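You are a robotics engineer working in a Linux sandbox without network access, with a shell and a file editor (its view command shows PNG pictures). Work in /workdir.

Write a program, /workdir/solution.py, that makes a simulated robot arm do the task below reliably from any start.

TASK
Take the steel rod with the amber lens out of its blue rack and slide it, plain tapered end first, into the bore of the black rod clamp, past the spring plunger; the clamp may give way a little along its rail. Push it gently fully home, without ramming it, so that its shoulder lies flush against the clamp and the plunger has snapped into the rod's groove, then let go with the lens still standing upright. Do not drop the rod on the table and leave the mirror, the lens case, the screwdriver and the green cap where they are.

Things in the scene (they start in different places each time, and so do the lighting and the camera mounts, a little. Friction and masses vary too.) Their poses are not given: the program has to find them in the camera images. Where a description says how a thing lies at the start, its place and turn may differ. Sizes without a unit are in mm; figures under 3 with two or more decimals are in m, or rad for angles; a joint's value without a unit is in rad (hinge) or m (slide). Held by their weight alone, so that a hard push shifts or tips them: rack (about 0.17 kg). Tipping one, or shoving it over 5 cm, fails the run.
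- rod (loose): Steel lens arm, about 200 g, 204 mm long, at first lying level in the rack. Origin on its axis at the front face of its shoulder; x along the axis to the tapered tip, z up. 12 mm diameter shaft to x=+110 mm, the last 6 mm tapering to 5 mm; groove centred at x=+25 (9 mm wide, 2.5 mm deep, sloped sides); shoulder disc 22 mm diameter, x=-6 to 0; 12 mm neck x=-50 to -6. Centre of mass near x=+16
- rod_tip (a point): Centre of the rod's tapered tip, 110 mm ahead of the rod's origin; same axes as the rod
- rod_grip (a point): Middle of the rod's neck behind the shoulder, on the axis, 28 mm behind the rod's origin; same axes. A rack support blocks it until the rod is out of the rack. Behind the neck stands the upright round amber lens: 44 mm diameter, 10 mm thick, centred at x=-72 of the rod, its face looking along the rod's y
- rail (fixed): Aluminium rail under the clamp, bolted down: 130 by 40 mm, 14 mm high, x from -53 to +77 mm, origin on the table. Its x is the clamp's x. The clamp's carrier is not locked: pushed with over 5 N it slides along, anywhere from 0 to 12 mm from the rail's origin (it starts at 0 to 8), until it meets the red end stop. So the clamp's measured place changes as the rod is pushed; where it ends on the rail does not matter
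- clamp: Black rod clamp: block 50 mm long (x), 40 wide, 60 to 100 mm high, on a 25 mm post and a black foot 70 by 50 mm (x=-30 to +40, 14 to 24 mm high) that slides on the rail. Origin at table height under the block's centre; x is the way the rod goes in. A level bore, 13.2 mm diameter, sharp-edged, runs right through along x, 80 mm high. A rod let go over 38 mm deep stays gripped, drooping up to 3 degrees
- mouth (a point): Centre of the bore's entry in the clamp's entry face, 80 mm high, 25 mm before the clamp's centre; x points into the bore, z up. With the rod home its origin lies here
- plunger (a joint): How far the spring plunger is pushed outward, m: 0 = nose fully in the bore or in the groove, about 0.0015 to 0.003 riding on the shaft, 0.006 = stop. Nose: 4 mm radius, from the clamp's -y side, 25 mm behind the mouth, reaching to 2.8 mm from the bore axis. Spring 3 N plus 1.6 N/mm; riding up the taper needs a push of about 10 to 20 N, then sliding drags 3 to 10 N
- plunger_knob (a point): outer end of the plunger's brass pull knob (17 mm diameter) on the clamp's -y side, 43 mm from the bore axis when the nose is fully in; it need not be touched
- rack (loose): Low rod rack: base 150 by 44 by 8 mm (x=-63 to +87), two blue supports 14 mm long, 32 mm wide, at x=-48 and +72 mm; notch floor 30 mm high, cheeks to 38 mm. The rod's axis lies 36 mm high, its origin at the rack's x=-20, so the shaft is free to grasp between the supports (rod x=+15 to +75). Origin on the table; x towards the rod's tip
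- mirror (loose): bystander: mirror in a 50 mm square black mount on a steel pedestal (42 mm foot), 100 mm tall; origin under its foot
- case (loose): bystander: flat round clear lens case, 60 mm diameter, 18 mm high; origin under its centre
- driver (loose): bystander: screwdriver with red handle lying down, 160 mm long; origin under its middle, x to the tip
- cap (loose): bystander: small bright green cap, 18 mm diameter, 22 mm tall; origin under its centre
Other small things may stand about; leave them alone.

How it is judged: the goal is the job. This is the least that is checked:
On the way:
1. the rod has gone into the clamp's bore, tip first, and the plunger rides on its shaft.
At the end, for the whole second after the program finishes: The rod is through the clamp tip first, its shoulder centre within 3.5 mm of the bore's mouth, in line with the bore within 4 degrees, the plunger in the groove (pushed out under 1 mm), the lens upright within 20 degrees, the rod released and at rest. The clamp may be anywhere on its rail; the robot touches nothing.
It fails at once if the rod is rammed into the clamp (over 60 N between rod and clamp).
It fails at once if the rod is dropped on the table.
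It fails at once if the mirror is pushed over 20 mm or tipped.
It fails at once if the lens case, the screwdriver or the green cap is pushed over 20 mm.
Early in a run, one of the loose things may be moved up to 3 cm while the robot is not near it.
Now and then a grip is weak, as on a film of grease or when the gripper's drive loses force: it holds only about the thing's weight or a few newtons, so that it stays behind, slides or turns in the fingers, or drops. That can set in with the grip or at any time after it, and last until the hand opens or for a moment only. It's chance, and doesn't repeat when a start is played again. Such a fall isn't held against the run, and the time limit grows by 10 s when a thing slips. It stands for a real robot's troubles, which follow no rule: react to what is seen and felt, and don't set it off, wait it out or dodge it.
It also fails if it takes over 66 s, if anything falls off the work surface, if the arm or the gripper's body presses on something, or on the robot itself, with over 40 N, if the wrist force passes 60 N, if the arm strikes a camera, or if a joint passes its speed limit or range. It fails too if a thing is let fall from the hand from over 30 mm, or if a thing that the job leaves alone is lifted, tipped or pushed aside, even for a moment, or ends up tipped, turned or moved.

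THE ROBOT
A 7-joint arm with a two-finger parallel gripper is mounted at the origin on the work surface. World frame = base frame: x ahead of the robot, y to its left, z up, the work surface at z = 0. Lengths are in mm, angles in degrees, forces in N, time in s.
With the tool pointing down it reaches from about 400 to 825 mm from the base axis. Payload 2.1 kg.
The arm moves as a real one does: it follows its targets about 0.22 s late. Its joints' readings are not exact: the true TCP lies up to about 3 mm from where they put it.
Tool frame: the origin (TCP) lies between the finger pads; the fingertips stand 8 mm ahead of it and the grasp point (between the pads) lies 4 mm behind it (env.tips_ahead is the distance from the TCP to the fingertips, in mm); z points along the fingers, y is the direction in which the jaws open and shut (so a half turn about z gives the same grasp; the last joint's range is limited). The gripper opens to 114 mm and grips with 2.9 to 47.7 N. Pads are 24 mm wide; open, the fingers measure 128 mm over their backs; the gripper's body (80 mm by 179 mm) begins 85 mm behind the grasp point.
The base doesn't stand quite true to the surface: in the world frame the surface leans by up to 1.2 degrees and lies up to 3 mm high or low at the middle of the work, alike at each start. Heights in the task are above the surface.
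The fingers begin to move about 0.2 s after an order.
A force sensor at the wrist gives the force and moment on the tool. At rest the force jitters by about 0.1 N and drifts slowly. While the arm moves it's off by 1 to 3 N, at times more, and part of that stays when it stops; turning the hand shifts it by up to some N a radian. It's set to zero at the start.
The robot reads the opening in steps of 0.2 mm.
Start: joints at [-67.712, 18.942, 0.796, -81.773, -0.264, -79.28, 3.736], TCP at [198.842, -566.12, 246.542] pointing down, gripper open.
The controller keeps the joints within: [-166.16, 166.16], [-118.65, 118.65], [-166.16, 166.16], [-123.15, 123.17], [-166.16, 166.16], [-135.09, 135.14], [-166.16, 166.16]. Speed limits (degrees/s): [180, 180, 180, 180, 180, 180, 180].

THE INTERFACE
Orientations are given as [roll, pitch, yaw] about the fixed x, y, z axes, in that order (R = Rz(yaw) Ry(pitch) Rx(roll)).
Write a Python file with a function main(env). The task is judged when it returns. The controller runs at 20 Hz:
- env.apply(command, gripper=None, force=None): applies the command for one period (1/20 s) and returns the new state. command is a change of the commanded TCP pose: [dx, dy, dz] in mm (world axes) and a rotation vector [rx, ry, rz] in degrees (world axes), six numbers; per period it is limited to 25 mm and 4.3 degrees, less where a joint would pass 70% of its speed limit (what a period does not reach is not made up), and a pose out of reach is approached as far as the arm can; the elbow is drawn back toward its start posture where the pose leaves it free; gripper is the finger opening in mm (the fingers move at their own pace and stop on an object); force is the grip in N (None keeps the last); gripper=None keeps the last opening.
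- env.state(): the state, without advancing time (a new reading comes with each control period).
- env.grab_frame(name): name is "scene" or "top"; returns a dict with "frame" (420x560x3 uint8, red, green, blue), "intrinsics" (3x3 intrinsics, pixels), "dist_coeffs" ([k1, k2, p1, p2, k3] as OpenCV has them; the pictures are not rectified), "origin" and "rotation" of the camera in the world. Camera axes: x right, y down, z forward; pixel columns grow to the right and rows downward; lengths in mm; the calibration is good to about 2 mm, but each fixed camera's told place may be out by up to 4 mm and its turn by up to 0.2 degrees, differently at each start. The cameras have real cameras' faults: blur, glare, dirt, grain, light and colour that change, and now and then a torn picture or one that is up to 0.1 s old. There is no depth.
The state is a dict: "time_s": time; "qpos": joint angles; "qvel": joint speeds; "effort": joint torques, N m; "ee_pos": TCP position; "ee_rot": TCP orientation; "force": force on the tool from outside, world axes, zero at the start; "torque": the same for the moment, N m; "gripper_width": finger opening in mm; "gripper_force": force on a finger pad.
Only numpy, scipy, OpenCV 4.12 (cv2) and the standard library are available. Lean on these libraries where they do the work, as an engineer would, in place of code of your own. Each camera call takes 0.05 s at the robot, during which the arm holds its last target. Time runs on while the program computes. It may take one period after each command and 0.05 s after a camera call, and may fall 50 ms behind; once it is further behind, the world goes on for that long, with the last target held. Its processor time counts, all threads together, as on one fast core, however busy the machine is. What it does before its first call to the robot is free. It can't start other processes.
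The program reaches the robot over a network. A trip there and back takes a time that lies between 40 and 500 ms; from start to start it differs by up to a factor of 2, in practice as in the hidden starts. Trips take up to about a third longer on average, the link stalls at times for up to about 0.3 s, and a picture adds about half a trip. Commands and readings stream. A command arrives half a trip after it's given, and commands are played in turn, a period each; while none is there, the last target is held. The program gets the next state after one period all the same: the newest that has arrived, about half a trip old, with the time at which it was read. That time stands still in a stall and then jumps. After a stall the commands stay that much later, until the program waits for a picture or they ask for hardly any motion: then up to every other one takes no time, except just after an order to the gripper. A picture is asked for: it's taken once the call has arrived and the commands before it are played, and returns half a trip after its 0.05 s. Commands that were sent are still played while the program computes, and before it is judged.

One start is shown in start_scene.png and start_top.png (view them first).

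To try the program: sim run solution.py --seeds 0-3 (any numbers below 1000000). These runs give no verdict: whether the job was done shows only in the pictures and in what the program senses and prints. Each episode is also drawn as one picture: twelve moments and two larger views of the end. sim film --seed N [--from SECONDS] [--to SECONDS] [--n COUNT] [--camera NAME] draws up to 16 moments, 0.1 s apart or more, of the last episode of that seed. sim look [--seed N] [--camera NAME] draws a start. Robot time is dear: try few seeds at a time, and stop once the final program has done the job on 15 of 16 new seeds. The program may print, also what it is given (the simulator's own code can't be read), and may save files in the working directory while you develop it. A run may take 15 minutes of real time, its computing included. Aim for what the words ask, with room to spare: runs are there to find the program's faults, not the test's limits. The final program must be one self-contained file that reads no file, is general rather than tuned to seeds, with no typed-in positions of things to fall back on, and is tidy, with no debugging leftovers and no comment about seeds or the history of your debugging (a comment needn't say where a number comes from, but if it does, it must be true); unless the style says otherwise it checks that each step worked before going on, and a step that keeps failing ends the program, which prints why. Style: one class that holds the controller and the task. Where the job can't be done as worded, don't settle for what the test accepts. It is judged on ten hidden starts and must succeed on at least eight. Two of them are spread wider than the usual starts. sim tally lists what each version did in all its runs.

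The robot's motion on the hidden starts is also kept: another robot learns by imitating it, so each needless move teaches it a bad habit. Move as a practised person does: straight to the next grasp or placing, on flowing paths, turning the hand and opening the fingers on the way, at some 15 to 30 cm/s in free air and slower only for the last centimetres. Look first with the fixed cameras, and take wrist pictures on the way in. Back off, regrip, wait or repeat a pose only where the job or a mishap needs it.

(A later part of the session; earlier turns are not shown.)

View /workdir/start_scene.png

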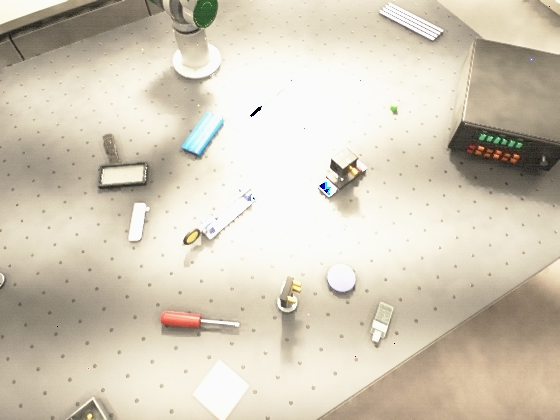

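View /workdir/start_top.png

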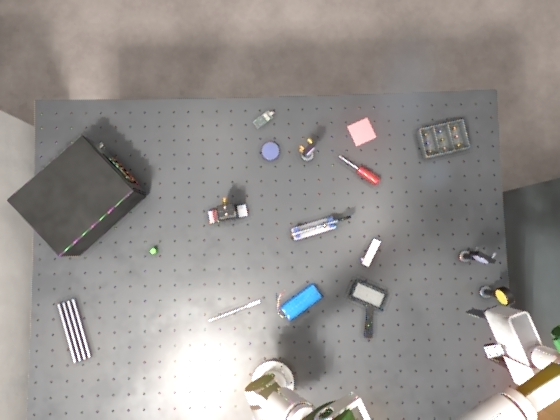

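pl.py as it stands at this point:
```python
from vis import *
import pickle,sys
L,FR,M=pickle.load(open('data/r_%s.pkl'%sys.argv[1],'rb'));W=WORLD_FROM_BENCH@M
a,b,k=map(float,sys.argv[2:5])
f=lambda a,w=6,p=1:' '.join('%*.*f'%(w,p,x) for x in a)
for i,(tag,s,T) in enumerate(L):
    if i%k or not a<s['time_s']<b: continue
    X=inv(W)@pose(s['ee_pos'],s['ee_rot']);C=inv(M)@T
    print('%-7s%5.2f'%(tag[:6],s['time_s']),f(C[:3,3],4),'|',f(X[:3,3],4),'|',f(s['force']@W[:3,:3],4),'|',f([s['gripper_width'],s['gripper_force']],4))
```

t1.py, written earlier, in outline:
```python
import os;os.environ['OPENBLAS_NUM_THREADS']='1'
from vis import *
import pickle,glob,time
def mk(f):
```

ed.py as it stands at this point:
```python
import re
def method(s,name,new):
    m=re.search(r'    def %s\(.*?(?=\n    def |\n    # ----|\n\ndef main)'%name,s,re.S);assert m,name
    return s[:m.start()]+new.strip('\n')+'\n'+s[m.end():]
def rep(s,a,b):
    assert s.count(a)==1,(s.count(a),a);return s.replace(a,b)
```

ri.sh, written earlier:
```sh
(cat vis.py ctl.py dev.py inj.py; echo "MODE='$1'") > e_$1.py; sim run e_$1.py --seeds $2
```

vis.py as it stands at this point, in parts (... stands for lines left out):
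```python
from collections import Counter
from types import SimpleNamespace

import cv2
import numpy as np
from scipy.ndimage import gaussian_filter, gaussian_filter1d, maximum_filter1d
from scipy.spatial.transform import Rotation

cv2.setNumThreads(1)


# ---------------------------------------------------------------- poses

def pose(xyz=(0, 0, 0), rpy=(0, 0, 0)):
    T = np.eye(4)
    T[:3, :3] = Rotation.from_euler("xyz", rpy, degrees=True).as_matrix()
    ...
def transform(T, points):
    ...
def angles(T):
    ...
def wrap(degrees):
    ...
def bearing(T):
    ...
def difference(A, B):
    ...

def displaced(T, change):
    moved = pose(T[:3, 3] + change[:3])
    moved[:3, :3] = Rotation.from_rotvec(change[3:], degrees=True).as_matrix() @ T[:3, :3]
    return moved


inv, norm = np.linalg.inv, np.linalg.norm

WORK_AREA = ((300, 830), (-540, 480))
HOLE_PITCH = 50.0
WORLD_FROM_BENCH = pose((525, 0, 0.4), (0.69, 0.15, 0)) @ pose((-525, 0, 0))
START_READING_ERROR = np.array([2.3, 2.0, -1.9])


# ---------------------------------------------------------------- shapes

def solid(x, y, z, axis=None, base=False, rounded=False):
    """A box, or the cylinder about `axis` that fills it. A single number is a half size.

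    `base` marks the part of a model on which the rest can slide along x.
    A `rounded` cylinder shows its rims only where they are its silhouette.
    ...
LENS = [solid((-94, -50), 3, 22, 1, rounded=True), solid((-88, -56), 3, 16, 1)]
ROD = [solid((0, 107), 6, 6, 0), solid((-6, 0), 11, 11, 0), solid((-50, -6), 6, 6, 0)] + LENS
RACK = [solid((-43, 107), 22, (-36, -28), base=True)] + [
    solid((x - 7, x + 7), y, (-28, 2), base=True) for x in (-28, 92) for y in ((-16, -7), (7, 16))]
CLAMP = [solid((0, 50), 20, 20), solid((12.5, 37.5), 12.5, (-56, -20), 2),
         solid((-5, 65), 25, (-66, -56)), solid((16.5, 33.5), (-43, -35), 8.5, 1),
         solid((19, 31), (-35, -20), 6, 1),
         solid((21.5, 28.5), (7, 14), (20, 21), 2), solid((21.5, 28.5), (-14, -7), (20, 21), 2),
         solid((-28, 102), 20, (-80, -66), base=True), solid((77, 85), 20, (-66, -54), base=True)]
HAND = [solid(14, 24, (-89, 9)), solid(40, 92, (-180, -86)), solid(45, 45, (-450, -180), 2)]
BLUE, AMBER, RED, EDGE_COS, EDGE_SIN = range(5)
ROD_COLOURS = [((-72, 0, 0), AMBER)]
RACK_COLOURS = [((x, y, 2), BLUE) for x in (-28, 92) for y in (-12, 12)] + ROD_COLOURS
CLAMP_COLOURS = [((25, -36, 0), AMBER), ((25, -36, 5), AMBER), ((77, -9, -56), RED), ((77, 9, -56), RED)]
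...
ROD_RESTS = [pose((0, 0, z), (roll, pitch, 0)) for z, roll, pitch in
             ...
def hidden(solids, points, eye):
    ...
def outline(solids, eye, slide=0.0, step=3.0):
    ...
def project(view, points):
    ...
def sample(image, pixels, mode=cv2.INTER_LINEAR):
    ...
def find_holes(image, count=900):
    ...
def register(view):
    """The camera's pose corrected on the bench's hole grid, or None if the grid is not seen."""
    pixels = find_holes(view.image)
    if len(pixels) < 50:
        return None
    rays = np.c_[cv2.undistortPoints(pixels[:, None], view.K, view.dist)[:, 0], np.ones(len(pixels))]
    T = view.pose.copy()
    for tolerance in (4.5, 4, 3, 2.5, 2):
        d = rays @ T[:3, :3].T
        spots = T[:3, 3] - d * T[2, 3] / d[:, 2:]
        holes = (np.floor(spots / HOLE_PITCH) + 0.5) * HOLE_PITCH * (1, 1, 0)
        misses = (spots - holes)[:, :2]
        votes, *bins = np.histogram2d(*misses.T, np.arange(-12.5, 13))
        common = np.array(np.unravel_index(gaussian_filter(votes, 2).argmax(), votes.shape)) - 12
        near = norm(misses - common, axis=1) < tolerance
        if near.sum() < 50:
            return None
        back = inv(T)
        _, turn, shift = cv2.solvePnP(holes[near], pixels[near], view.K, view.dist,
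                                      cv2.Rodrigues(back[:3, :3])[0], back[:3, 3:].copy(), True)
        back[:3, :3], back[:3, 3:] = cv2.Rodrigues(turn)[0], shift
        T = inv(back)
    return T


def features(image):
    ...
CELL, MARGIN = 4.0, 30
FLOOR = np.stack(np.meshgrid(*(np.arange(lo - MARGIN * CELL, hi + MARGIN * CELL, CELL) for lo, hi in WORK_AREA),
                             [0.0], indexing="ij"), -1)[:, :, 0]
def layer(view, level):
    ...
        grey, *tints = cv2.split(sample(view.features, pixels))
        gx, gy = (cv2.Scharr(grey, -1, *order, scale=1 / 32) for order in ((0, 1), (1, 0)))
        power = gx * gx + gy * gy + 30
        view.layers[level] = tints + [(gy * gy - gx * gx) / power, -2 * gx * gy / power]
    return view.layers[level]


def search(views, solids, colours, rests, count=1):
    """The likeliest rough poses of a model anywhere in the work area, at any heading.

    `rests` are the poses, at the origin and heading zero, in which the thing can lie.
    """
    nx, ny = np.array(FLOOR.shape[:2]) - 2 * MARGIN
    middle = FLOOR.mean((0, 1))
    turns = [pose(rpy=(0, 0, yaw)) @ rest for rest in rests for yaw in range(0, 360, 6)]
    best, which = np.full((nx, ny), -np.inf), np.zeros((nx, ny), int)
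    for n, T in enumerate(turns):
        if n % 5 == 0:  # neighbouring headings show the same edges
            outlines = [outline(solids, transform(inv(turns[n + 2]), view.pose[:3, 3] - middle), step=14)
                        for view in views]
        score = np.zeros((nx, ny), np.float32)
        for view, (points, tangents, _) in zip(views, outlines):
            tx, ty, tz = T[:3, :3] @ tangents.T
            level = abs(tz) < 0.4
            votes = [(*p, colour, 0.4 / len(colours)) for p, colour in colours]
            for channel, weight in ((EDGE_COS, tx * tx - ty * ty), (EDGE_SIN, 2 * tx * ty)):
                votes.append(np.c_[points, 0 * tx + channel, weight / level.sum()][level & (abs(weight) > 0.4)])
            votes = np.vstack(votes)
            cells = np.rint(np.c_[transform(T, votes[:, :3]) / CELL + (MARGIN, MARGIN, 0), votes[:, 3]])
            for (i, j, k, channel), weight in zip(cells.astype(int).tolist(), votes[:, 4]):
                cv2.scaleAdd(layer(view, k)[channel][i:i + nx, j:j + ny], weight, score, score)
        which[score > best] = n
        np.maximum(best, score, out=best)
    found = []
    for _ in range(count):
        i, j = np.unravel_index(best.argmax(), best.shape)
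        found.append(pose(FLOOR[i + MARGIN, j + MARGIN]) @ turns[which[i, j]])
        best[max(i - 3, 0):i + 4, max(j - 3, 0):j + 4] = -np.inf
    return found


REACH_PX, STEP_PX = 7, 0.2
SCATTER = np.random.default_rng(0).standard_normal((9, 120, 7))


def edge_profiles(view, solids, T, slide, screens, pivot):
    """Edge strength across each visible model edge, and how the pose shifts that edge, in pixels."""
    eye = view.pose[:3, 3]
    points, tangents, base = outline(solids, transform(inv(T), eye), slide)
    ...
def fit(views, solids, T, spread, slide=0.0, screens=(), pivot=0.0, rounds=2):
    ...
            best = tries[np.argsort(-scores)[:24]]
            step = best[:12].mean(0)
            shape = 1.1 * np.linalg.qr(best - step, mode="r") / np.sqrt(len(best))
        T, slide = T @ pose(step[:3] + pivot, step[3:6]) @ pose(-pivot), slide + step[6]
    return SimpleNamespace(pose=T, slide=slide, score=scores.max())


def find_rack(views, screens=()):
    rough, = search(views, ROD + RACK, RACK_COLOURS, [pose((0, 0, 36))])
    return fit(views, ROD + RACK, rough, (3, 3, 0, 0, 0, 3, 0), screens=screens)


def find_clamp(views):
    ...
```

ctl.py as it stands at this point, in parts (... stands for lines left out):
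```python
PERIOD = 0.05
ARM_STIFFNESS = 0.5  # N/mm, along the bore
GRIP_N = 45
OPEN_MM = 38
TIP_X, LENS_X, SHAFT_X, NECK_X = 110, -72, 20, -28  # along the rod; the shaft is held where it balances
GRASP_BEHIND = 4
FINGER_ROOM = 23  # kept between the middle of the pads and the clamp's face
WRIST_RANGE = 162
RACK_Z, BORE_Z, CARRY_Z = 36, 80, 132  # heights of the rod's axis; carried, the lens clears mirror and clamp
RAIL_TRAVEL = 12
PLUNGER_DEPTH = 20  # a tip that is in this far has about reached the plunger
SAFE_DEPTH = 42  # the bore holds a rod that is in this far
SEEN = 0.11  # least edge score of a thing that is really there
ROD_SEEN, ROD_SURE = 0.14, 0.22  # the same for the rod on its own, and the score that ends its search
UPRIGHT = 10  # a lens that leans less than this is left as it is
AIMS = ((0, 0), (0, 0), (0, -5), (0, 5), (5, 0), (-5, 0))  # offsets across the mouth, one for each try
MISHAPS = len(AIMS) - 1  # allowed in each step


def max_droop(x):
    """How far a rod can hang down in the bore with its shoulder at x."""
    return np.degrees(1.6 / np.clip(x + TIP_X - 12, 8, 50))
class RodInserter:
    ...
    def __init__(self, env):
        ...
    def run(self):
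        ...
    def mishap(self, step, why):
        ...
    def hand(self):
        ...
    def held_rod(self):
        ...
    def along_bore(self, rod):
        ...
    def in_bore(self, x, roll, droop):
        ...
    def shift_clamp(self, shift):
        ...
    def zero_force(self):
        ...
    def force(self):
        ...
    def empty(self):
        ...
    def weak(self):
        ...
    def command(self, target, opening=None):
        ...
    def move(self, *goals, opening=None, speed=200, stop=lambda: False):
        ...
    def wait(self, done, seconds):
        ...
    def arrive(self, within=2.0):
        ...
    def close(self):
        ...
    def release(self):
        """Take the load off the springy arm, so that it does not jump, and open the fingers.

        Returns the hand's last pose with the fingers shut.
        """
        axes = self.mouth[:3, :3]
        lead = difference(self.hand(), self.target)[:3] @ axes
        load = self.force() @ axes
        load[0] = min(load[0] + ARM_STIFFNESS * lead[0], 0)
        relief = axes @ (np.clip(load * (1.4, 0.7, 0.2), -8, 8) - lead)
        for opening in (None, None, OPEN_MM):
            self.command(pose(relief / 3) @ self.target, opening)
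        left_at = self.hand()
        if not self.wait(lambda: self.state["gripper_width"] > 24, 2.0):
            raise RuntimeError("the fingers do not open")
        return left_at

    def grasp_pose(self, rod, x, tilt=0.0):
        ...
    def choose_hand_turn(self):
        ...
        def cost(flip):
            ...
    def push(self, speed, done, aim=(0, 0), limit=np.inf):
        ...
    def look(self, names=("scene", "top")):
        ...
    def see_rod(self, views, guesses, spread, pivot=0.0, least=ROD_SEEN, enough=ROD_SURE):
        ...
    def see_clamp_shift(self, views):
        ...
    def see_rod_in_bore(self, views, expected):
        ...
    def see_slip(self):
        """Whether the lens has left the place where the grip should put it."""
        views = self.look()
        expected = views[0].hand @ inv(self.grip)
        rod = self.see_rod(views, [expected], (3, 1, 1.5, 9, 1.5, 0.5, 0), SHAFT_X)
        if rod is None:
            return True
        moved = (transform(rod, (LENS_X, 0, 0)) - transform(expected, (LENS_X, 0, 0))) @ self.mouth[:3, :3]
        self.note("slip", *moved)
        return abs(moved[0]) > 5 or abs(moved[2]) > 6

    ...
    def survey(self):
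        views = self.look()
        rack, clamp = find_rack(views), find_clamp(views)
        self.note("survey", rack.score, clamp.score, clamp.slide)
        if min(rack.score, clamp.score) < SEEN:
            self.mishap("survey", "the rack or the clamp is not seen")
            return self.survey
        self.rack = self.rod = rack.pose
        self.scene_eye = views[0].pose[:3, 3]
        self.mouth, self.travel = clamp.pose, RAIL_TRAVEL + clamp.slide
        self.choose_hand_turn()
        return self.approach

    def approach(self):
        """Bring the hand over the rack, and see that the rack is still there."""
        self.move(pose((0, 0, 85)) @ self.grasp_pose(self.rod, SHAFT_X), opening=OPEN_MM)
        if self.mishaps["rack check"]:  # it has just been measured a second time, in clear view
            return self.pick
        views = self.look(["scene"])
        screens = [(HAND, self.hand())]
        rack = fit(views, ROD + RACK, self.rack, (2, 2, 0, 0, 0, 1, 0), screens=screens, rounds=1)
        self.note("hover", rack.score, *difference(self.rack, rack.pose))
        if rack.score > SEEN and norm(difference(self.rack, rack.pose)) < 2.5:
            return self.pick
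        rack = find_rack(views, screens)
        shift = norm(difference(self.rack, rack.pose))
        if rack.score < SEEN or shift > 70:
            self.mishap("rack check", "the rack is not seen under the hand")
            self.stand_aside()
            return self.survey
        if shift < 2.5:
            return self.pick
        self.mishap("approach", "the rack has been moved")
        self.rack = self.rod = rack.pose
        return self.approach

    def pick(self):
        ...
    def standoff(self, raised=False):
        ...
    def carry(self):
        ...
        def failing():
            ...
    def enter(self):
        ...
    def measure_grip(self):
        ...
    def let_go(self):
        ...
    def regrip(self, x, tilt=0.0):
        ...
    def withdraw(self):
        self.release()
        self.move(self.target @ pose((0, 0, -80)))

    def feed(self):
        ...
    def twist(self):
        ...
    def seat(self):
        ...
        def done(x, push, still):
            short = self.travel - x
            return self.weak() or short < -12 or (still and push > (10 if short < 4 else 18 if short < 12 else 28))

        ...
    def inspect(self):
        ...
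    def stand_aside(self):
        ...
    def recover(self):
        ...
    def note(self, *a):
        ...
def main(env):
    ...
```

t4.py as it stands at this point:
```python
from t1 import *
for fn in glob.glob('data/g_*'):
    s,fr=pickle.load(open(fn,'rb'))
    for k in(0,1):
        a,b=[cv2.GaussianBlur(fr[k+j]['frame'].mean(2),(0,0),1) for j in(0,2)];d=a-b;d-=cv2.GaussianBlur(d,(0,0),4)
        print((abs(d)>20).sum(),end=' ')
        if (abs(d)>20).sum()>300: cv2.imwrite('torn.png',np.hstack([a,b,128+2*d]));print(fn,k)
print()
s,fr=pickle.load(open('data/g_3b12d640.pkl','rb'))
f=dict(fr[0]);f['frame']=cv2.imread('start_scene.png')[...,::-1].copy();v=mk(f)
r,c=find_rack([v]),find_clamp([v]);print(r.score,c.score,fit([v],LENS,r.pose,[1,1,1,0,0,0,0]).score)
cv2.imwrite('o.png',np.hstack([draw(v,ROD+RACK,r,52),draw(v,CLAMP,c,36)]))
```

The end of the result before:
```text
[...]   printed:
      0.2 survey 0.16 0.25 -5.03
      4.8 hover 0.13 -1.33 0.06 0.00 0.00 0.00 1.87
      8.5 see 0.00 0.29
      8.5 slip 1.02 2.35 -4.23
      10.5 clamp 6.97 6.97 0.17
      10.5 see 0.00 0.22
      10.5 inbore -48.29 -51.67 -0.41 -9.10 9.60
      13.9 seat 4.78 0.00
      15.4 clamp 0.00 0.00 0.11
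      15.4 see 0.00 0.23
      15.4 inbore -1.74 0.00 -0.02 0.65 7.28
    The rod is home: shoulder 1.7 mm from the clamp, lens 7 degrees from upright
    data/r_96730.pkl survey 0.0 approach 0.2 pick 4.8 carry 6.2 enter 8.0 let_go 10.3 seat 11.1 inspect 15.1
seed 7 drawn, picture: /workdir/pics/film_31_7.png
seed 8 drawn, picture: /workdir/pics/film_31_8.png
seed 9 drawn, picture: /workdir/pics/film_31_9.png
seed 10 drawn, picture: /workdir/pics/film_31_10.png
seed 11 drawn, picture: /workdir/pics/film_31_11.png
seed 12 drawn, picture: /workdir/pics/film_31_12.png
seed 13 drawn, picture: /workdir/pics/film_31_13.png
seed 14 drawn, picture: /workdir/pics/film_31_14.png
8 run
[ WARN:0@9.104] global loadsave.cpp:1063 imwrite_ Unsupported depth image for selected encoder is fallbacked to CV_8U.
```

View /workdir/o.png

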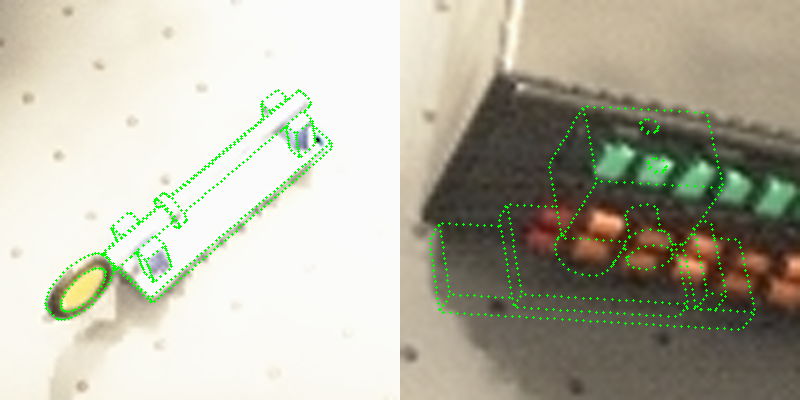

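```bash
cd /workdir; python3 pl.py 96590 9 15.2 3; echo; python3 pl.py 96730 5.4 6.8 3;python3 pl.py 96730 10 15 3
cat > t5.py <<'E'
from t1 import *
exec(open('ctl.py').read())
out=[]
for fn in sorted(glob.glob('data/r_*'),key=os.path.getmtime):
    L,FR,M=pickle.load(open(fn,'rb'))
    for tag,s,V,mouth,grip,rod in FR:
        V=[SimpleNamespace(**{**v,'image':v['image'].astype('f4')}) for v in V]
        if tag=='enter':
            H=inv(WORLD_FROM_BENCH)@pose(s['ee_pos'],s['ee_rot']);T=H@inv(grip)
            for sp in((3,0,2,0,1.5,0,0),(3,0,2,9,1.5,0,0)):
                r=fit(V[:1],ROD,T,sp,screens=[(HAND,H)],pivot=20)
                print((transform(r.pose,(-72,0,0))-transform(T,(-72,0,0)))@M[:3,:3],angles(r.pose)[:2],round(r.score,2),end='  ')
            print(fn,max(abs(l[1]['qpos'][6]) for l in L).round(),max(abs(l[1]['qpos'][3]) for l in L).round(1))
    u=project(V[0],transform(M,(-5,0,0)));out.append(cv2.resize(cv2.getRectSubPix(V[0].image.astype('u1'),(100,76),tuple(u))[...,::-1],None,fx=4,fy=4,interpolation=cv2.INTER_CUBIC))
cv2.imwrite('o.png',np.vstack([np.hstack(out[-8:-4]),np.hstack(out[-4:])]))
E
python3 t5.py
```

View /workdir/o.png

View /workdir/torn.png

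```text
enter   9.12 -31.1  0.1 -4.0 | -51.8  0.2 -3.8 | -1.9  0.2 -2.0 | 10.7 45.0
enter   9.27 -23.0  0.2 -3.9 | -40.6  0.0 -3.9 | -2.6  0.4 -2.6 | 10.7 45.0
enter   9.42 -23.0  0.2 -3.9 | -30.0  0.0 -3.9 | -2.3  1.7 -1.4 | 10.7 45.0
let_go  9.81 -28.0  1.1 -3.3 | -22.5  0.1 -3.7 | -2.8  1.1 -0.3 | 10.7 45.0
let_go  9.96 -28.0  1.1 -3.3 | -22.2  0.1 -3.7 | -2.4  0.6 -0.0 | 10.7 45.0
let_go 10.11 -28.0  1.1 -3.3 | -20.2 -0.4 -3.8 | -0.8 -0.2 -0.3 | 19.0  0.0
seat   10.26 -31.4  1.0 -3.5 | -22.6 -0.7 -3.4 | -0.1  0.1 -0.5 | 35.9  0.0
seat   10.41 -46.4  0.6 -4.4 | -26.4 -0.0 -3.3 | -0.4  0.1  0.3 | 37.9  0.0
seat   10.56 -64.2  0.2 -5.5 | -35.3  0.0 -3.7 | -0.0  0.1  0.8 | 38.1  0.0
seat   10.71 -73.1  0.0 -6.0 | -52.3 -0.4 -4.5 | -0.2  1.2  0.3 | 38.1  0.0
seat   10.86 -73.2  0.0 -6.0 | -68.0  0.2 -5.3 | -0.5  0.3  0.6 | 38.1  0.0
seat   11.01 -73.2  0.0 -6.0 | -73.4  0.4 -5.7 | -0.0 -0.3 -0.1 | 38.1  0.0
seat   11.16 -73.2  0.0 -6.0 | -71.6  0.5 -5.8 |  0.5  0.0 -0.0 | 35.1  0.0
seat   11.31 -73.2  0.0 -6.0 | -73.1  0.0 -5.7 | -0.6 -0.1  0.2 | 16.7  0.0
seat   11.37 -67.8 -0.0 -5.0 | -73.2 -0.5 -5.7 | -0.0  0.0 -0.3 | 11.2 45.0
seat   11.37 -67.8 -0.0 -5.0 | -73.2 -0.5 -5.7 | -0.0  0.0 -0.3 | 11.2 45.0
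seat   11.76 -62.3 -0.0 -4.5 | -73.3 -0.2 -5.7 | -0.2 -0.3 -0.3 | 11.2 33.5
seat   11.91 -54.2 -0.1 -4.2 | -73.1  0.2 -5.2 | -1.2 -0.3 -0.7 | 11.2 33.1
seat   12.06 -48.9 -0.1 -4.2 | -72.9  0.4 -4.6 | -1.4 -0.4 -1.4 | 11.2 33.1
seat   12.21 -41.2 -0.2 -4.2 | -71.0  0.3 -4.4 | -2.6  0.4 -0.8 | 11.2 33.1
seat   12.36 -33.8 -0.2 -4.3 | -64.1  0.3 -4.3 | -5.2  1.2 -0.6 | 11.2 45.0
seat   12.51 -27.0 -0.0 -4.3 | -54.5  0.1 -4.2 | -4.8  2.1 -0.2 | 11.2 45.0
seat   12.66 -20.0  0.2 -4.3 | -45.2  0.1 -4.2 | -3.9  2.0 -0.3 | 11.2 45.0
seat   12.81 -15.2  0.6 -4.4 | -36.8 -0.1 -4.0 | -4.3  2.3  0.8 | 11.2 45.0
seat   12.96 -11.5  0.9 -4.3 | -28.3 -0.1 -4.0 | -2.3  2.8  1.6 | 11.2 45.0
seat   13.11 -7.8  1.3 -4.2 | -24.1 -0.3 -3.9 | -7.0  2.2  2.6 | 11.0 45.0
seat   13.26 -4.5  1.7 -4.1 | -19.4 -0.2 -3.9 | -5.8  1.9  1.9 | 11.0 45.0
seat   13.41 -1.2  2.0 -3.9 | -15.9 -0.2 -3.8 | -7.4  1.4  1.9 | 11.0 45.0
seat   13.56  1.8  2.3 -3.7 | -15.8 -0.1 -3.7 | -10.0  1.4  2.2 | 11.0 45.0
seat   13.71 -10.4  1.3 -3.4 | -15.8 -0.1 -3.6 | -12.1  1.4  2.3 | 11.2 45.0
seat   13.86 -17.0  0.8 -3.3 | -15.7 -0.0 -3.6 | -14.2  1.2  2.1 | 11.2 45.0
seat   14.01 -17.0  0.8 -3.3 | -15.7 -0.0 -3.5 | -15.4  1.1  2.0 | 11.2 45.0
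seat   14.16 -17.0  0.8 -3.3 | -15.8 -0.1 -3.7 | -9.7  2.7  2.7 | 11.2 45.0
seat   14.31 -17.0  0.8 -3.3 | -8.5 -3.1 -4.0 | -3.5 -0.7  0.2 | 19.5  1.0
seat   14.46 -17.0  0.8  0.3 | -7.5  1.1 -3.8 |  0.4  0.4 -0.6 | 36.1  0.0
seat   14.61 -17.0  0.8 17.4 | -10.0  1.5 -3.5 | -0.5  0.0 -0.8 | 37.9  0.0
seat   14.76 -17.0  0.8 42.2 | -13.8  1.1 -3.2 | -0.3 -0.2 -0.2 | 38.1  0.0
seat   14.91 -17.0  0.8 64.8 | -15.9  1.0 -0.8 | -0.4 -0.4  0.6 | 38.1  0.0
seat   15.06 -17.0  0.8 76.3 | -17.9  3.3 11.7 | -0.5 -0.4 -0.0 | 38.1  0.0

pick    5.47 -293.8 -49.4 -43.8 | -294.6 -50.4 -8.5 | -0.3  0.7 -0.0 | 38.1  0.0
pick    5.62 -293.8 -49.4 -48.0 | -294.2 -49.7 -30.4 | -0.1 -0.2 -0.6 | 38.1  0.0
pick    5.77 -293.8 -49.4 -48.0 | -294.1 -49.5 -42.8 |  0.3 -0.2  0.1 | 38.1  0.0
pick    5.92 -293.8 -49.4 -48.0 | -294.2 -49.7 -46.4 |  0.2  0.1 -0.1 | 38.1  0.0
pick    6.07 -293.8 -49.4 -48.0 | -294.1 -49.6 -47.4 | -0.1 -0.2 -0.0 | 29.7  0.0
pick    6.22 -293.8 -49.4 -48.0 | -294.0 -49.4 -48.0 |  0.3 -0.7  0.3 | 10.9 45.3
carry   6.37 -293.8 -49.4 -39.9 | -294.0 -49.2 -48.0 | -0.1 -0.5  1.6 | 10.7 44.9
carry   6.52 -293.8 -49.4 -18.5 | -292.9 -47.2 -47.6 |  0.3 -0.5 -2.8 | 10.7 44.9
carry   6.67 -290.8 -48.6  9.2 | -292.5 -46.2 -35.9 |  0.7 -0.5 -2.4 | 10.7 44.9
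enter  10.07 -26.1  0.0 -4.1 | -45.3  0.2 -3.6 | -4.3 -0.3 -2.7 | 10.7 44.9
enter  10.22 -23.0  0.0 -4.2 | -34.3  0.1 -3.8 | -3.3 -0.1 -1.9 | 10.7 44.9
let_go 10.68 -25.1 -0.1 -3.9 | -21.5  0.0 -4.0 | -1.6 -0.1 -1.0 | 10.7 44.9
let_go 10.82 -26.1 -0.1 -3.7 | -21.4 -0.0 -4.0 | -1.4 -0.0 -1.1 | 10.7 44.9
let_go 10.97 -26.1 -0.1 -3.7 | -20.0  0.1 -4.1 |  1.5 -0.3  0.1 | 13.7  0.0
seat   11.12 -27.0 -0.1 -3.8 | -20.8  0.7 -3.7 |  0.5 -0.1  0.2 | 31.9  0.0
seat   11.28 -38.3 -0.1 -4.5 | -24.2  0.1 -2.9 |  0.1 -0.1 -0.1 | 37.7  0.0
seat   11.43 -55.3 -0.0 -5.7 | -29.7 -0.0 -3.5 |  0.7 -0.3  0.2 | 37.9  0.0
seat   11.57 -65.5 -0.0 -6.3 | -44.0 -0.1 -4.6 |  0.3 -0.7  0.1 | 38.1  0.0
seat   11.72 -65.9  0.0 -6.3 | -59.1 -0.1 -5.6 | -0.2  0.0 -0.2 | 38.1  0.0
seat   11.88 -65.9  0.0 -6.3 | -66.0 -0.2 -6.1 |  0.6 -0.0 -0.2 | 38.1  0.0
seat   12.03 -65.9  0.0 -6.3 | -65.0 -0.5 -6.2 |  0.3  0.2 -0.0 | 35.1  0.0
seat   12.18 -65.9  0.0 -6.3 | -65.4 -0.4 -6.2 |  0.2  0.1 -0.1 | 16.7  0.0
seat   12.32 -60.5 -0.0 -5.1 | -65.5 -0.1 -6.2 |  0.9 -0.0 -0.1 | 11.0 45.0
seat   12.47 -52.3 -0.0 -4.4 | -65.5  0.0 -5.9 | -0.8  0.1  0.1 | 11.0 45.0
seat   12.62 -44.6 -0.0 -4.1 | -64.5  0.2 -5.1 | -2.6  0.3  1.3 | 11.0 45.0
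seat   12.78 -37.5 -0.0 -3.9 | -57.9  0.4 -4.2 | -3.1  0.6  0.7 | 11.0 45.0
seat   12.93 -30.5  0.1 -3.8 | -48.0  0.4 -3.9 | -3.3  1.4 -0.5 | 11.0 45.0
seat   13.07 -23.4  0.2 -3.8 | -37.9  0.3 -3.9 | -3.0  1.1 -0.6 | 11.0 45.0
seat   13.22 -18.7  0.4 -3.7 | -29.1  0.2 -3.8 | -3.0  0.8 -0.5 | 11.0 45.0
seat   13.38 -15.1  0.6 -3.8 | -21.8  0.1 -3.9 | -1.3  0.8 -1.8 | 11.0 45.0
seat   13.53 -11.7  0.7 -3.8 | -19.8  0.1 -3.8 | -5.7  0.1 -2.1 | 11.0 45.0
seat   13.68 -8.4  0.8 -4.0 | -16.3  0.1 -3.8 | -5.3 -0.2 -2.0 | 11.0 45.0
seat   13.82 -5.4  0.8 -4.1 | -16.3  0.2 -3.7 | -8.7 -0.6 -2.6 | 11.0 45.0
seat   13.97 -16.8  0.1 -4.1 | -16.3  0.3 -3.5 | -10.9 -0.7 -2.9 | 11.0 45.0
seat   14.12 -22.9 -0.2 -4.1 | -16.3  0.3 -3.6 | -7.1 -0.8 -2.2 | 11.0 45.0
seat   14.28 -22.9 -0.2 -4.1 | -14.7  0.2 -3.9 | -0.6 -1.0  0.4 | 14.0  0.0
seat   14.43 -22.9 -0.2 -3.2 | -11.7 -0.1 -3.8 |  0.6 -0.3 -0.5 | 32.2  0.0
seat   14.57 -22.9 -0.2  9.6 | -17.7 -1.3 -3.1 | -0.1  0.4 -0.9 | 37.7  0.0
seat   14.72 -22.9 -0.2 32.9 | -20.6 -0.1  0.7 | -0.4  0.3 -1.0 | 37.9  0.0
seat   14.88 -22.9 -0.2 57.3 | -22.3 -0.3 17.2 | -0.2 -0.0 -0.6 | 38.1  0.0
[-1.94  0.01  2.69] [0.   0.85] 0.31  [-2.04  0.01  2.32] [0.87 0.39] 0.31  data/r_98803.pkl 133.0 110.8
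[-1.03  0.01  2.82] [-0.03  0.91] 0.35  [-1.02  0.01  2.94] [1.54 1.04] 0.36  data/r_96493.pkl 122.0 117.7
[-1.34 -0.    5.28] [0.06 1.16] 0.25  [-2.45 -0.02  8.48] [5.86 3.21] 0.26  data/r_97130.pkl 97.0 117.8
[-1.16 -0.21 -0.14] [-56.69  -0.79] 0.23  [-1.43  0.43  0.43] [-36.71  -0.15] 0.24  data/r_99150.pkl 136.0 117.8
[-0.25 -0.    3.61] [0.04 0.05] 0.39  [-0.32 -0.    3.33] [ 0.51 -0.14] 0.39  data/r_100019.pkl 113.0 114.4
[-2.01  0.    3.76] [0.08 3.05] 0.26  [-1.38 -0.    3.45] [-1.83  3.63] 0.27  data/r_98517.pkl 105.0 106.9
[-2.07  0.01  2.08] [0.04 8.96] 0.24  [-1.97  0.01  1.89] [-0.07  9.09] 0.24  data/r_96590.pkl 113.0 102.7
[0.92 0.3  1.9 ] [-9.04  0.49] 0.33  [0.75 0.28 1.78] [-11.43   0.19] 0.33  data/r_96455.pkl 118.0 115.8
[-1.23  0.    3.43] [0.04 1.09] 0.33  [-1.27 -0.01  3.55] [1.15 1.18] 0.33  data/r_97178.pkl 114.0 118.5
[-0.42  0.    1.94] [0.03 5.49] 0.29  [-0.44  0.    1.79] [0.84 5.3 ] 0.28  data/r_100268.pkl 110.0 104.8
[-1.8   0.01  3.54] [0.04 1.74] 0.29  [-1.88  0.01  3.96] [1.28 2.53] 0.29  data/r_96680.pkl 106.0 102.8
[-0.25 -0.    1.9 ] [0.05 6.89] 0.19  [-2.49  0.08  4.49] [5.53 2.39] 0.18  data/r_96730.pkl 95.0 104.2
```

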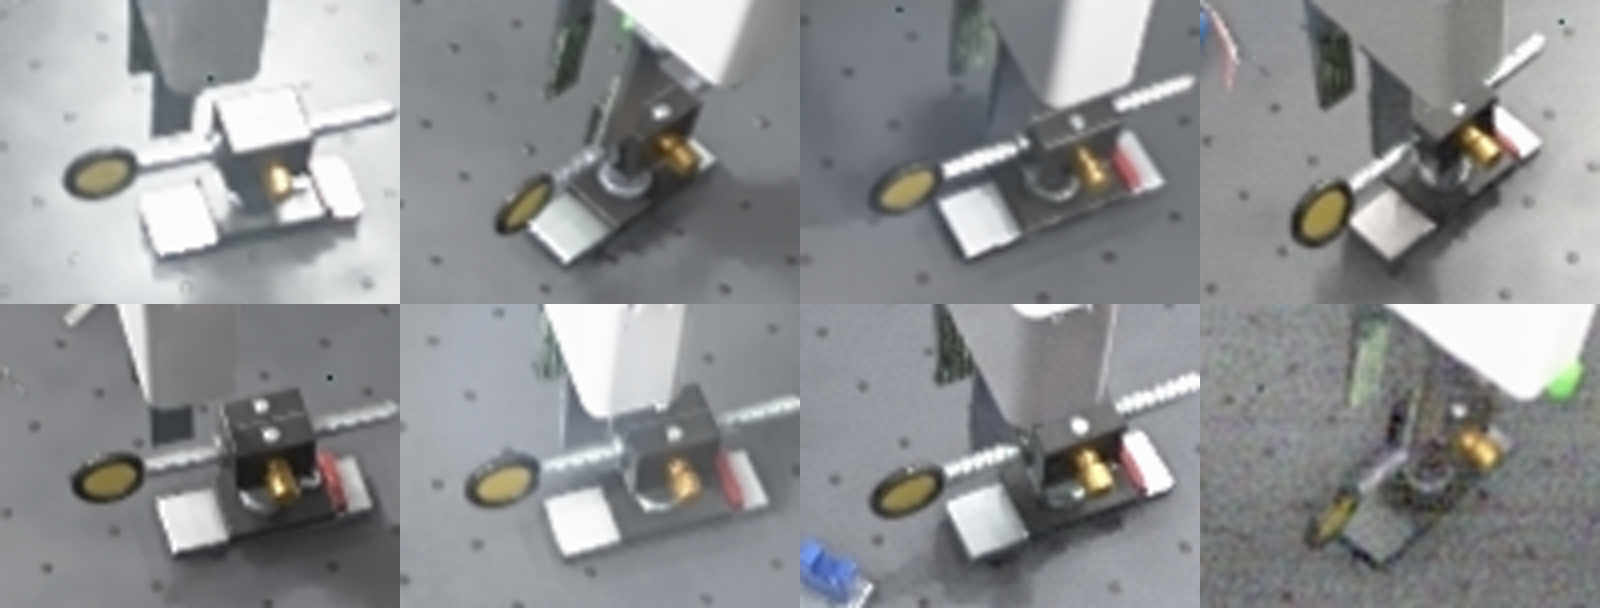

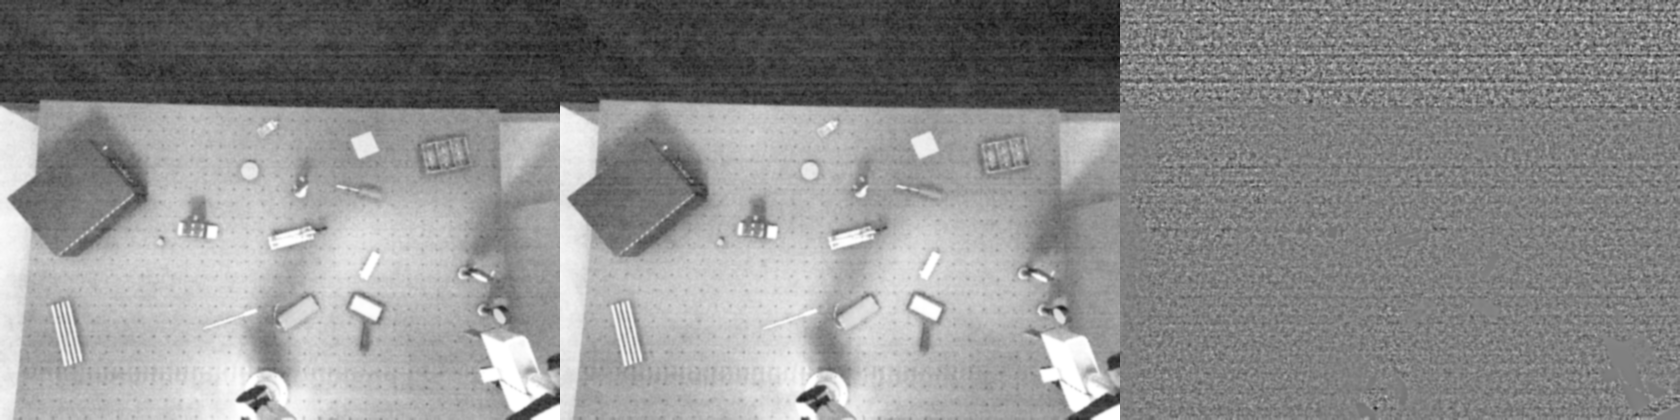

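```bash
cd /workdir; python3 - <<'E'
from ed import *
v=open('vis.py').read()
v=v[:v.index('def find_rack')]+'''def find(views, solids, colours, height, slide=0.0, slide_spread=0.0, screens=()):
    """The best fit of a thing that stands level, with its origin at this height."""
    fits = []
    for rough in search(views, solids, colours, [pose((0, 0, height))], count=8):
        fits.append(fit(views, solids, rough, (3, 3, 0, 0, 0, 3, slide_spread), slide, screens))
        if fits[0].score > SURE:
            break
    return max(fits, key=lambda found: found.score)
'''
v=rep(v,"REACH_PX, STEP_PX = 7, 0.2\n","""SEEN, SURE = 0.11, 0.15  # edge scores: the least of a thing that is there, and enough to look no further
ROD_SEEN, ROD_SURE = 0.14, 0.22  # the same for the rod on its own
REACH_PX, STEP_PX = 7, 0.2
""")
v=rep(v,"rests, count=1)","rests, count)")
v=rep(v,"votes, *bins = np.histogram2d(*misses.T, np.arange(-12.5, 13))","votes = np.histogram2d(*misses.T, np.arange(-12.5, 13))[0]")
a=v.index("inv, norm =");b=v.index("# ---------------------------------------------------------------- shapes")
v=v[:a]+'''# ---------------------------------------------------------------- the cell

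WORK_AREA = ((300, 830), (-540, 480))  # x and y ranges that are searched
HOLE_PITCH = 50.0  # the bench's hole grid; the robot's base stands in the middle of one of its squares
WORLD_FROM_BENCH = pose((525, 0, 0.4), (0.69, 0.15, 0)) @ pose((-525, 0, 0))  # the bench's lean and height
START_READING_ERROR = np.array([2.3, 2.0, -1.9])  # first TCP reading less the controller's first target


'''+v[b:]
v=rep(v,"cv2.setNumThreads(1)\n","cv2.setNumThreads(1)\n").replace("from scipy.ndimage","from numpy.linalg import inv, norm\nfrom scipy.ndimage")
v=rep(v,"LENS = [","# Lens, rod and rack are in the rod's frame, the clamp in its mouth's, the hand in the tool's.\nLENS = [")
v='''"""Take the lens rod out of its rack and seat it in the rod clamp.

Both fixed cameras are corrected on the bench's hole grid, and edge models of rack, rod and clamp are
fitted to their pictures. The rack leaves only the shaft free, so the rod is fed half way into the bore
by its shaft, then taken by its neck and pushed home by feel. Units are mm, degrees, N and s.
"""
'''+v
open('vis.py','w').write(v)
s=open('ctl.py').read()
import re
s=re.sub(r"(?m)^(SEEN|ROD_SEEN, ROD_SURE) = .*\n","",s)
s=rep(s,"        rack, clamp = find_rack(views), find_clamp(views)","""        rack = find(views, ROD + RACK, RACK_COLOURS, RACK_Z)
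        clamp = find(views, CLAMP, CLAMP_COLOURS, BORE_Z, slide=-4.0, slide_spread=3.0)""")
s=rep(s,"find_rack(views, screens)","find(views, ROD + RACK, RACK_COLOURS, RACK_Z, screens=screens)")
s=s.replace("rack.pose)) < 2.5","rack.pose)) < 3").replace("shift < 2.5","shift < 3")
s=rep(s,"(0, -5), (0, 5)","(0, 5), (0, -5)")
s=rep(s,"abs(moved[2]) > 6","abs(moved[2]) > 7")
s=rep(s,'''        for opening in (None, None, OPEN_MM):
            self.command(pose(relief / 3) @ self.target, opening)
''','''        for share, opening in ((0.5, None), (0.5, None), (0, None), (0, OPEN_MM)):
            self.command(pose(share * relief) @ self.target, opening)
''')
s=rep(s,"load * (1.4, 0.7, 0.2), -8, 8) - lead)","load * (1.4, 0.7, 0.2), -8, 8) - np.clip(lead, -38, 38))")
s=rep(s,'''            return self.weak() or short < -12 or (still and push > (10 if short < 4 else 18 if short < 12 else 28))''','''            firm = np.interp(short, (5, 12), (10, 28))  # a stop short of home takes more to be believed
            return self.weak() or short < -12 or (still and push > firm)''')
s=rep(s,"pose((0, 0, -80)))\n","pose((0, 0, -90)))\n        self.arrive(within=8)\n")
open('ctl.py','w').write(s)
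s=open('inj.py').read()
s=rep(s,"def main","""        if MODE=='moved' and n=='approach' and not hasattr(s,'mv'):
            s.mv=1;s.rack=s.rod=s.rack@pose((18,22,0),(0,0,5))
        if MODE=='moved' and n=='pick':
            s.used=True
            def f():
                g=s.grasp_pose(s.rod,SHAFT_X);s.move(g@pose((-3,0,-3),(0,14,0)));s.arrive();s.close();s.grip=inv(s.rod)@g;return s.carry
            return f
        if MODE=='drop2' and n=='carry':
            s.used=True
            def f():
                up=pose((-8,8,60))@s.target@pose(rpy=(0,0,12))
                s.move(pose((0,0,50))@s.target,up);s.command(s.target,30);s.wait(lambda:False,.3);s.command(s.target,0);s.wait(s.empty,1);return s.enter
            return f
def main""")
open('inj.py','w').write(s)
E
sed -i '2,8d;s/find_rack(\[v\]),find_clamp(\[v\])/find([v],ROD+RACK,RACK_COLOURS,36),find([v],CLAMP,CLAMP_COLOURS,80,-4,3)/' t4.py; python3 t4.py
sh ri.sh moved 15-16; sh ri.sh drop2 17-18
```

```text
0.19388749354405516 0.1930759405528925 0.39209520430288386
seed 15: ran (29.91 s, 3.23 s of it while the program computed)
  peaks (forces smoothed over 0.04 s; joint_speed as a share of its limit): {'wrist_N': 35.09, 'joint_speed': 0.43}
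  printed:
      0.2 survey 0.24 0.29 -4.18
      3.8 hover 0.08 9.28 -2.56 0.00 0.00 0.00 -3.59
    3.8 s, approach: the rack has been moved
      4.5 hover 0.24 -0.27 -0.17 0.00 0.00 0.00 0.08
      8.6 see 0.00 0.14
      8.6 slip -0.15 0.08 5.13
      11.1 clamp 7.29 7.82 0.21
      11.1 see 67.00 0.27
      11.1 inbore -103.65 -101.42 9.23 -29.02 10.29
    11.1 s, entry: the tip has not gone into the bore
      14.2 see 65.00 0.31
      14.2 grip 22.28 -1.38 0.72 -0.37 -16.28 62.76
      16.5 see 0.00 0.30
      16.5 slip -1.36 0.90 0.09
      18.4 clamp 0.25 0.53 0.21
      18.4 see 0.00 0.31
      18.4 inbore -59.92 -57.17 2.32 0.28 0.14
      21.9 seat -0.66 0.28
      23.7 clamp -0.25 0.00 0.24
      23.7 see 0.00 0.23
      23.7 inbore -0.94 -0.68 -0.24 -1.40 17.93
    23.7 s, inspection: shoulder 0.9 mm from the clamp, lens 18 degrees from upright
      26.7 seat 0.48 0.25
      28.5 clamp -0.25 0.00 0.24
      28.5 see 0.00 0.29
      28.5 inbore -0.89 0.25 -0.02 -2.17 -7.75
    The rod is home: shoulder 0.9 mm from the clamp, lens 8 degrees from upright
    data/r_97399.pkl survey 0.0 approach 0.2 approach 3.8 pick 4.5 carry 6.3 enter 8.0 let_go 10.8 measure_grip 13.1 enter 15.9 let_go 18.1 seat 18.9 inspect 23.4 seat 23.7 inspect 28.2
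seed 16: ran (21.5 s, 1.75 s of it while the program computed)
  peaks (forces smoothed over 0.04 s; joint_speed as a share of its limit): {'wrist_N': 13.44, 'joint_speed': 0.37}
  printed:
      0.3 survey 0.23 0.23 -5.52
      4.1 hover 0.10 15.66 -3.55 0.00 0.00 0.00 -0.53
    4.1 s, approach: the rack has been moved
      4.8 hover 0.19 -0.33 -0.23 0.00 0.00 0.00 0.31
      9.0 see 0.00 0.20
      9.0 slip -4.58 0.73 -13.29
    9.0 s, carry: the rod has moved in the fingers
      10.4 see 65.00 0.27
      10.4 grip 21.68 2.48 -3.20 -0.90 -12.67 54.84
      12.7 see 0.00 0.24
      12.7 slip -2.83 2.11 0.18
      14.7 clamp 6.48 6.48 0.09
      14.7 see 0.00 0.25
      14.7 inbore -60.85 -55.76 1.09 -2.41 -5.32
      18.4 seat 4.38 6.48
      20.1 clamp 0.00 0.00 0.18
      20.1 see 0.00 0.25
      20.1 inbore -0.04 -2.10 -1.09 -2.46 -4.26
    The rod is home: shoulder 0.0 mm from the clamp, lens 4 degrees from upright
    data/r_97392.pkl survey 0.0 approach 0.3 approach 4.1 pick 4.8 carry 6.5 enter 8.5 measure_grip 9.0 enter 12.2 let_go 14.5 seat 15.3 inspect 19.9
seed 15 drawn, picture: /workdir/pics/film_33_15.png
seed 16 drawn, picture: /workdir/pics/film_33_16.png
2 run
seed 17: ran (42.82 s, 7.27 s of it while the program computed)
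  peaks (forces smoothed over 0.04 s; joint_speed as a share of its limit): {'wrist_N': 15.93, 'joint_speed': 0.27}
  printed:
      0.3 survey 0.22 0.24 -2.87
      4.7 hover 0.25 -0.36 -0.34 0.00 0.00 0.00 0.47
    7.8 s, carry: the rod has slipped out of the fingers
      8.0 see 0.00 0.22
      10.1 see 15.00 0.24
      17.1 see 0.00 0.37
      17.1 slip 1.35 2.25 2.03
      18.6 clamp 7.24 9.13 0.16
      18.6 see 0.00 0.36
      18.6 inbore -106.70 -108.06 4.99 1.09 65.79
    18.6 s, entry: the tip has not gone into the bore
      20.5 see 65.00 0.36
      20.5 grip 23.89 14.48 15.67 66.62 -3.86 50.20
      23.4 see 0.00 0.25
      23.4 slip 7.35 -5.33 3.49
    23.4 s, carry: the rod has moved in the fingers
      24.9 see 65.00 0.38
      24.9 grip 22.36 14.06 21.78 66.84 -0.16 54.70
      27.3 see 0.00 0.29
      27.3 slip 4.72 -6.75 9.51
    27.3 s, carry: the rod has moved in the fingers
      28.8 see 65.00 0.36
      28.8 grip 23.17 12.73 21.54 65.89 0.35 52.28
      31.3 see 0.00 0.24
      31.3 slip 6.91 -5.99 4.51
    31.3 s, carry: the rod has moved in the fingers
      32.7 see 65.00 0.37
      32.7 grip 22.55 11.37 24.07 64.08 0.87 53.43
      35.0 see 0.00 0.30
      35.0 slip 5.30 -5.15 7.36
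    35.0 s, carry: the rod has moved in the fingers
      36.5 see 65.00 0.36
      36.5 grip 23.66 10.89 19.61 65.74 -1.05 49.53
      38.9 see 0.00 0.17
      38.9 slip 1.67 -4.61 1.25
      40.0 clamp -0.33 1.89 0.21
      40.0 see 0.00 0.24
      40.0 inbore -102.59 -111.25 0.45 0.61 65.86
    40.0 s, entry: the tip has not gone into the bore
      41.4 see 0.00 0.27
      41.4 slip 4.32 -10.23 10.49
    Traceback (most recent call last):
      File "/workdir/e_drop2.py", line 869, in run
        s.tag=step.__name__;T.append('%s %.1f'%(s.tag,s.state['time_s']));step=(s.hook(s.tag) or step)()
                                                                               ~~~~~~~~~~~~~~~~~~~~~~~^^
      File "/workdir/e_drop2.py", line 682, in enter
        self.mishap("carry", "the rod has moved in the fingers")
        ~~~~~~~~~~~^^^^^^^^^^^^^^^^^^^^^^^^^^^^^^^^^^^^^^^^^^^^^
      File "/workdir/e_drop2.py", line 387, in mishap
        raise RuntimeError(f"{step} keeps failing: {why}")
    RuntimeError: carry keeps failing: the rod has moved in the fingers
    
    data/r_97081.pkl survey 0.0 approach 0.3 pick 4.7 carry 6.1 enter 7.8 recover 7.8 pick 13.1 carry 14.7 enter 16.4 let_go 18.4 measure_grip 19.1 enter 22.9 measure_grip 23.4 enter 26.8 measure_grip 27.3 enter 30.7 measure_grip 31.3 enter 34.5 measure_grip 35.0 enter 38.4 let_go 39.8 enter 40.6
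seed 18: ran (34.79 s, 2.83 s of it while the program computed)
  peaks (forces smoothed over 0.04 s; joint_speed as a share of its limit): {'wrist_N': 12.7, 'joint_speed': 0.34}
  printed:
      0.8 survey 0.19 0.24 -8.39
      5.1 hover 0.23 -0.45 -0.11 0.00 0.00 0.00 0.60
    8.3 s, carry: the rod has slipped out of the fingers
      8.5 see 0.00 0.22
      10.7 see 15.00 0.24
      17.8 see 0.00 0.31
      17.8 slip -1.38 0.88 -0.44
      19.9 clamp -1.68 3.61 0.14
      19.9 see 0.00 0.30
      19.9 inbore -46.42 -43.19 2.53 -3.79 -94.63
    23.1 s, twist: the lens lay far over
      24.0 clamp 1.55 5.29 0.21
      24.0 see 0.00 0.32
      24.0 inbore -45.40 -45.34 -1.07 -2.95 52.50
    26.6 s, twist: the lens lay far over
      27.5 clamp -0.02 3.74 0.22
      27.5 see 0.00 0.27
      27.5 inbore -43.86 -45.36 -0.78 -3.60 21.05
      31.4 seat 7.25 3.77
      33.3 clamp 0.00 0.00 0.22
      33.3 see 0.00 0.37
      33.3 inbore -0.29 -0.00 -1.13 0.65 2.19
    The rod is home: shoulder 0.3 mm from the clamp, lens 2 degrees from upright
    data/r_99738.pkl survey 0.0 approach 0.8 pick 5.1 carry 6.6 enter 8.3 recover 8.3 pick 13.4 carry 14.9 enter 17.2 let_go 19.6 seat 20.5 inspect 23.7 seat 24.0 inspect 27.2 seat 27.5 inspect 33.0
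seed 17 drawn, picture: /workdir/pics/film_35_17.png
seed 18 drawn, picture: /workdir/pics/film_35_18.png
2 run
```

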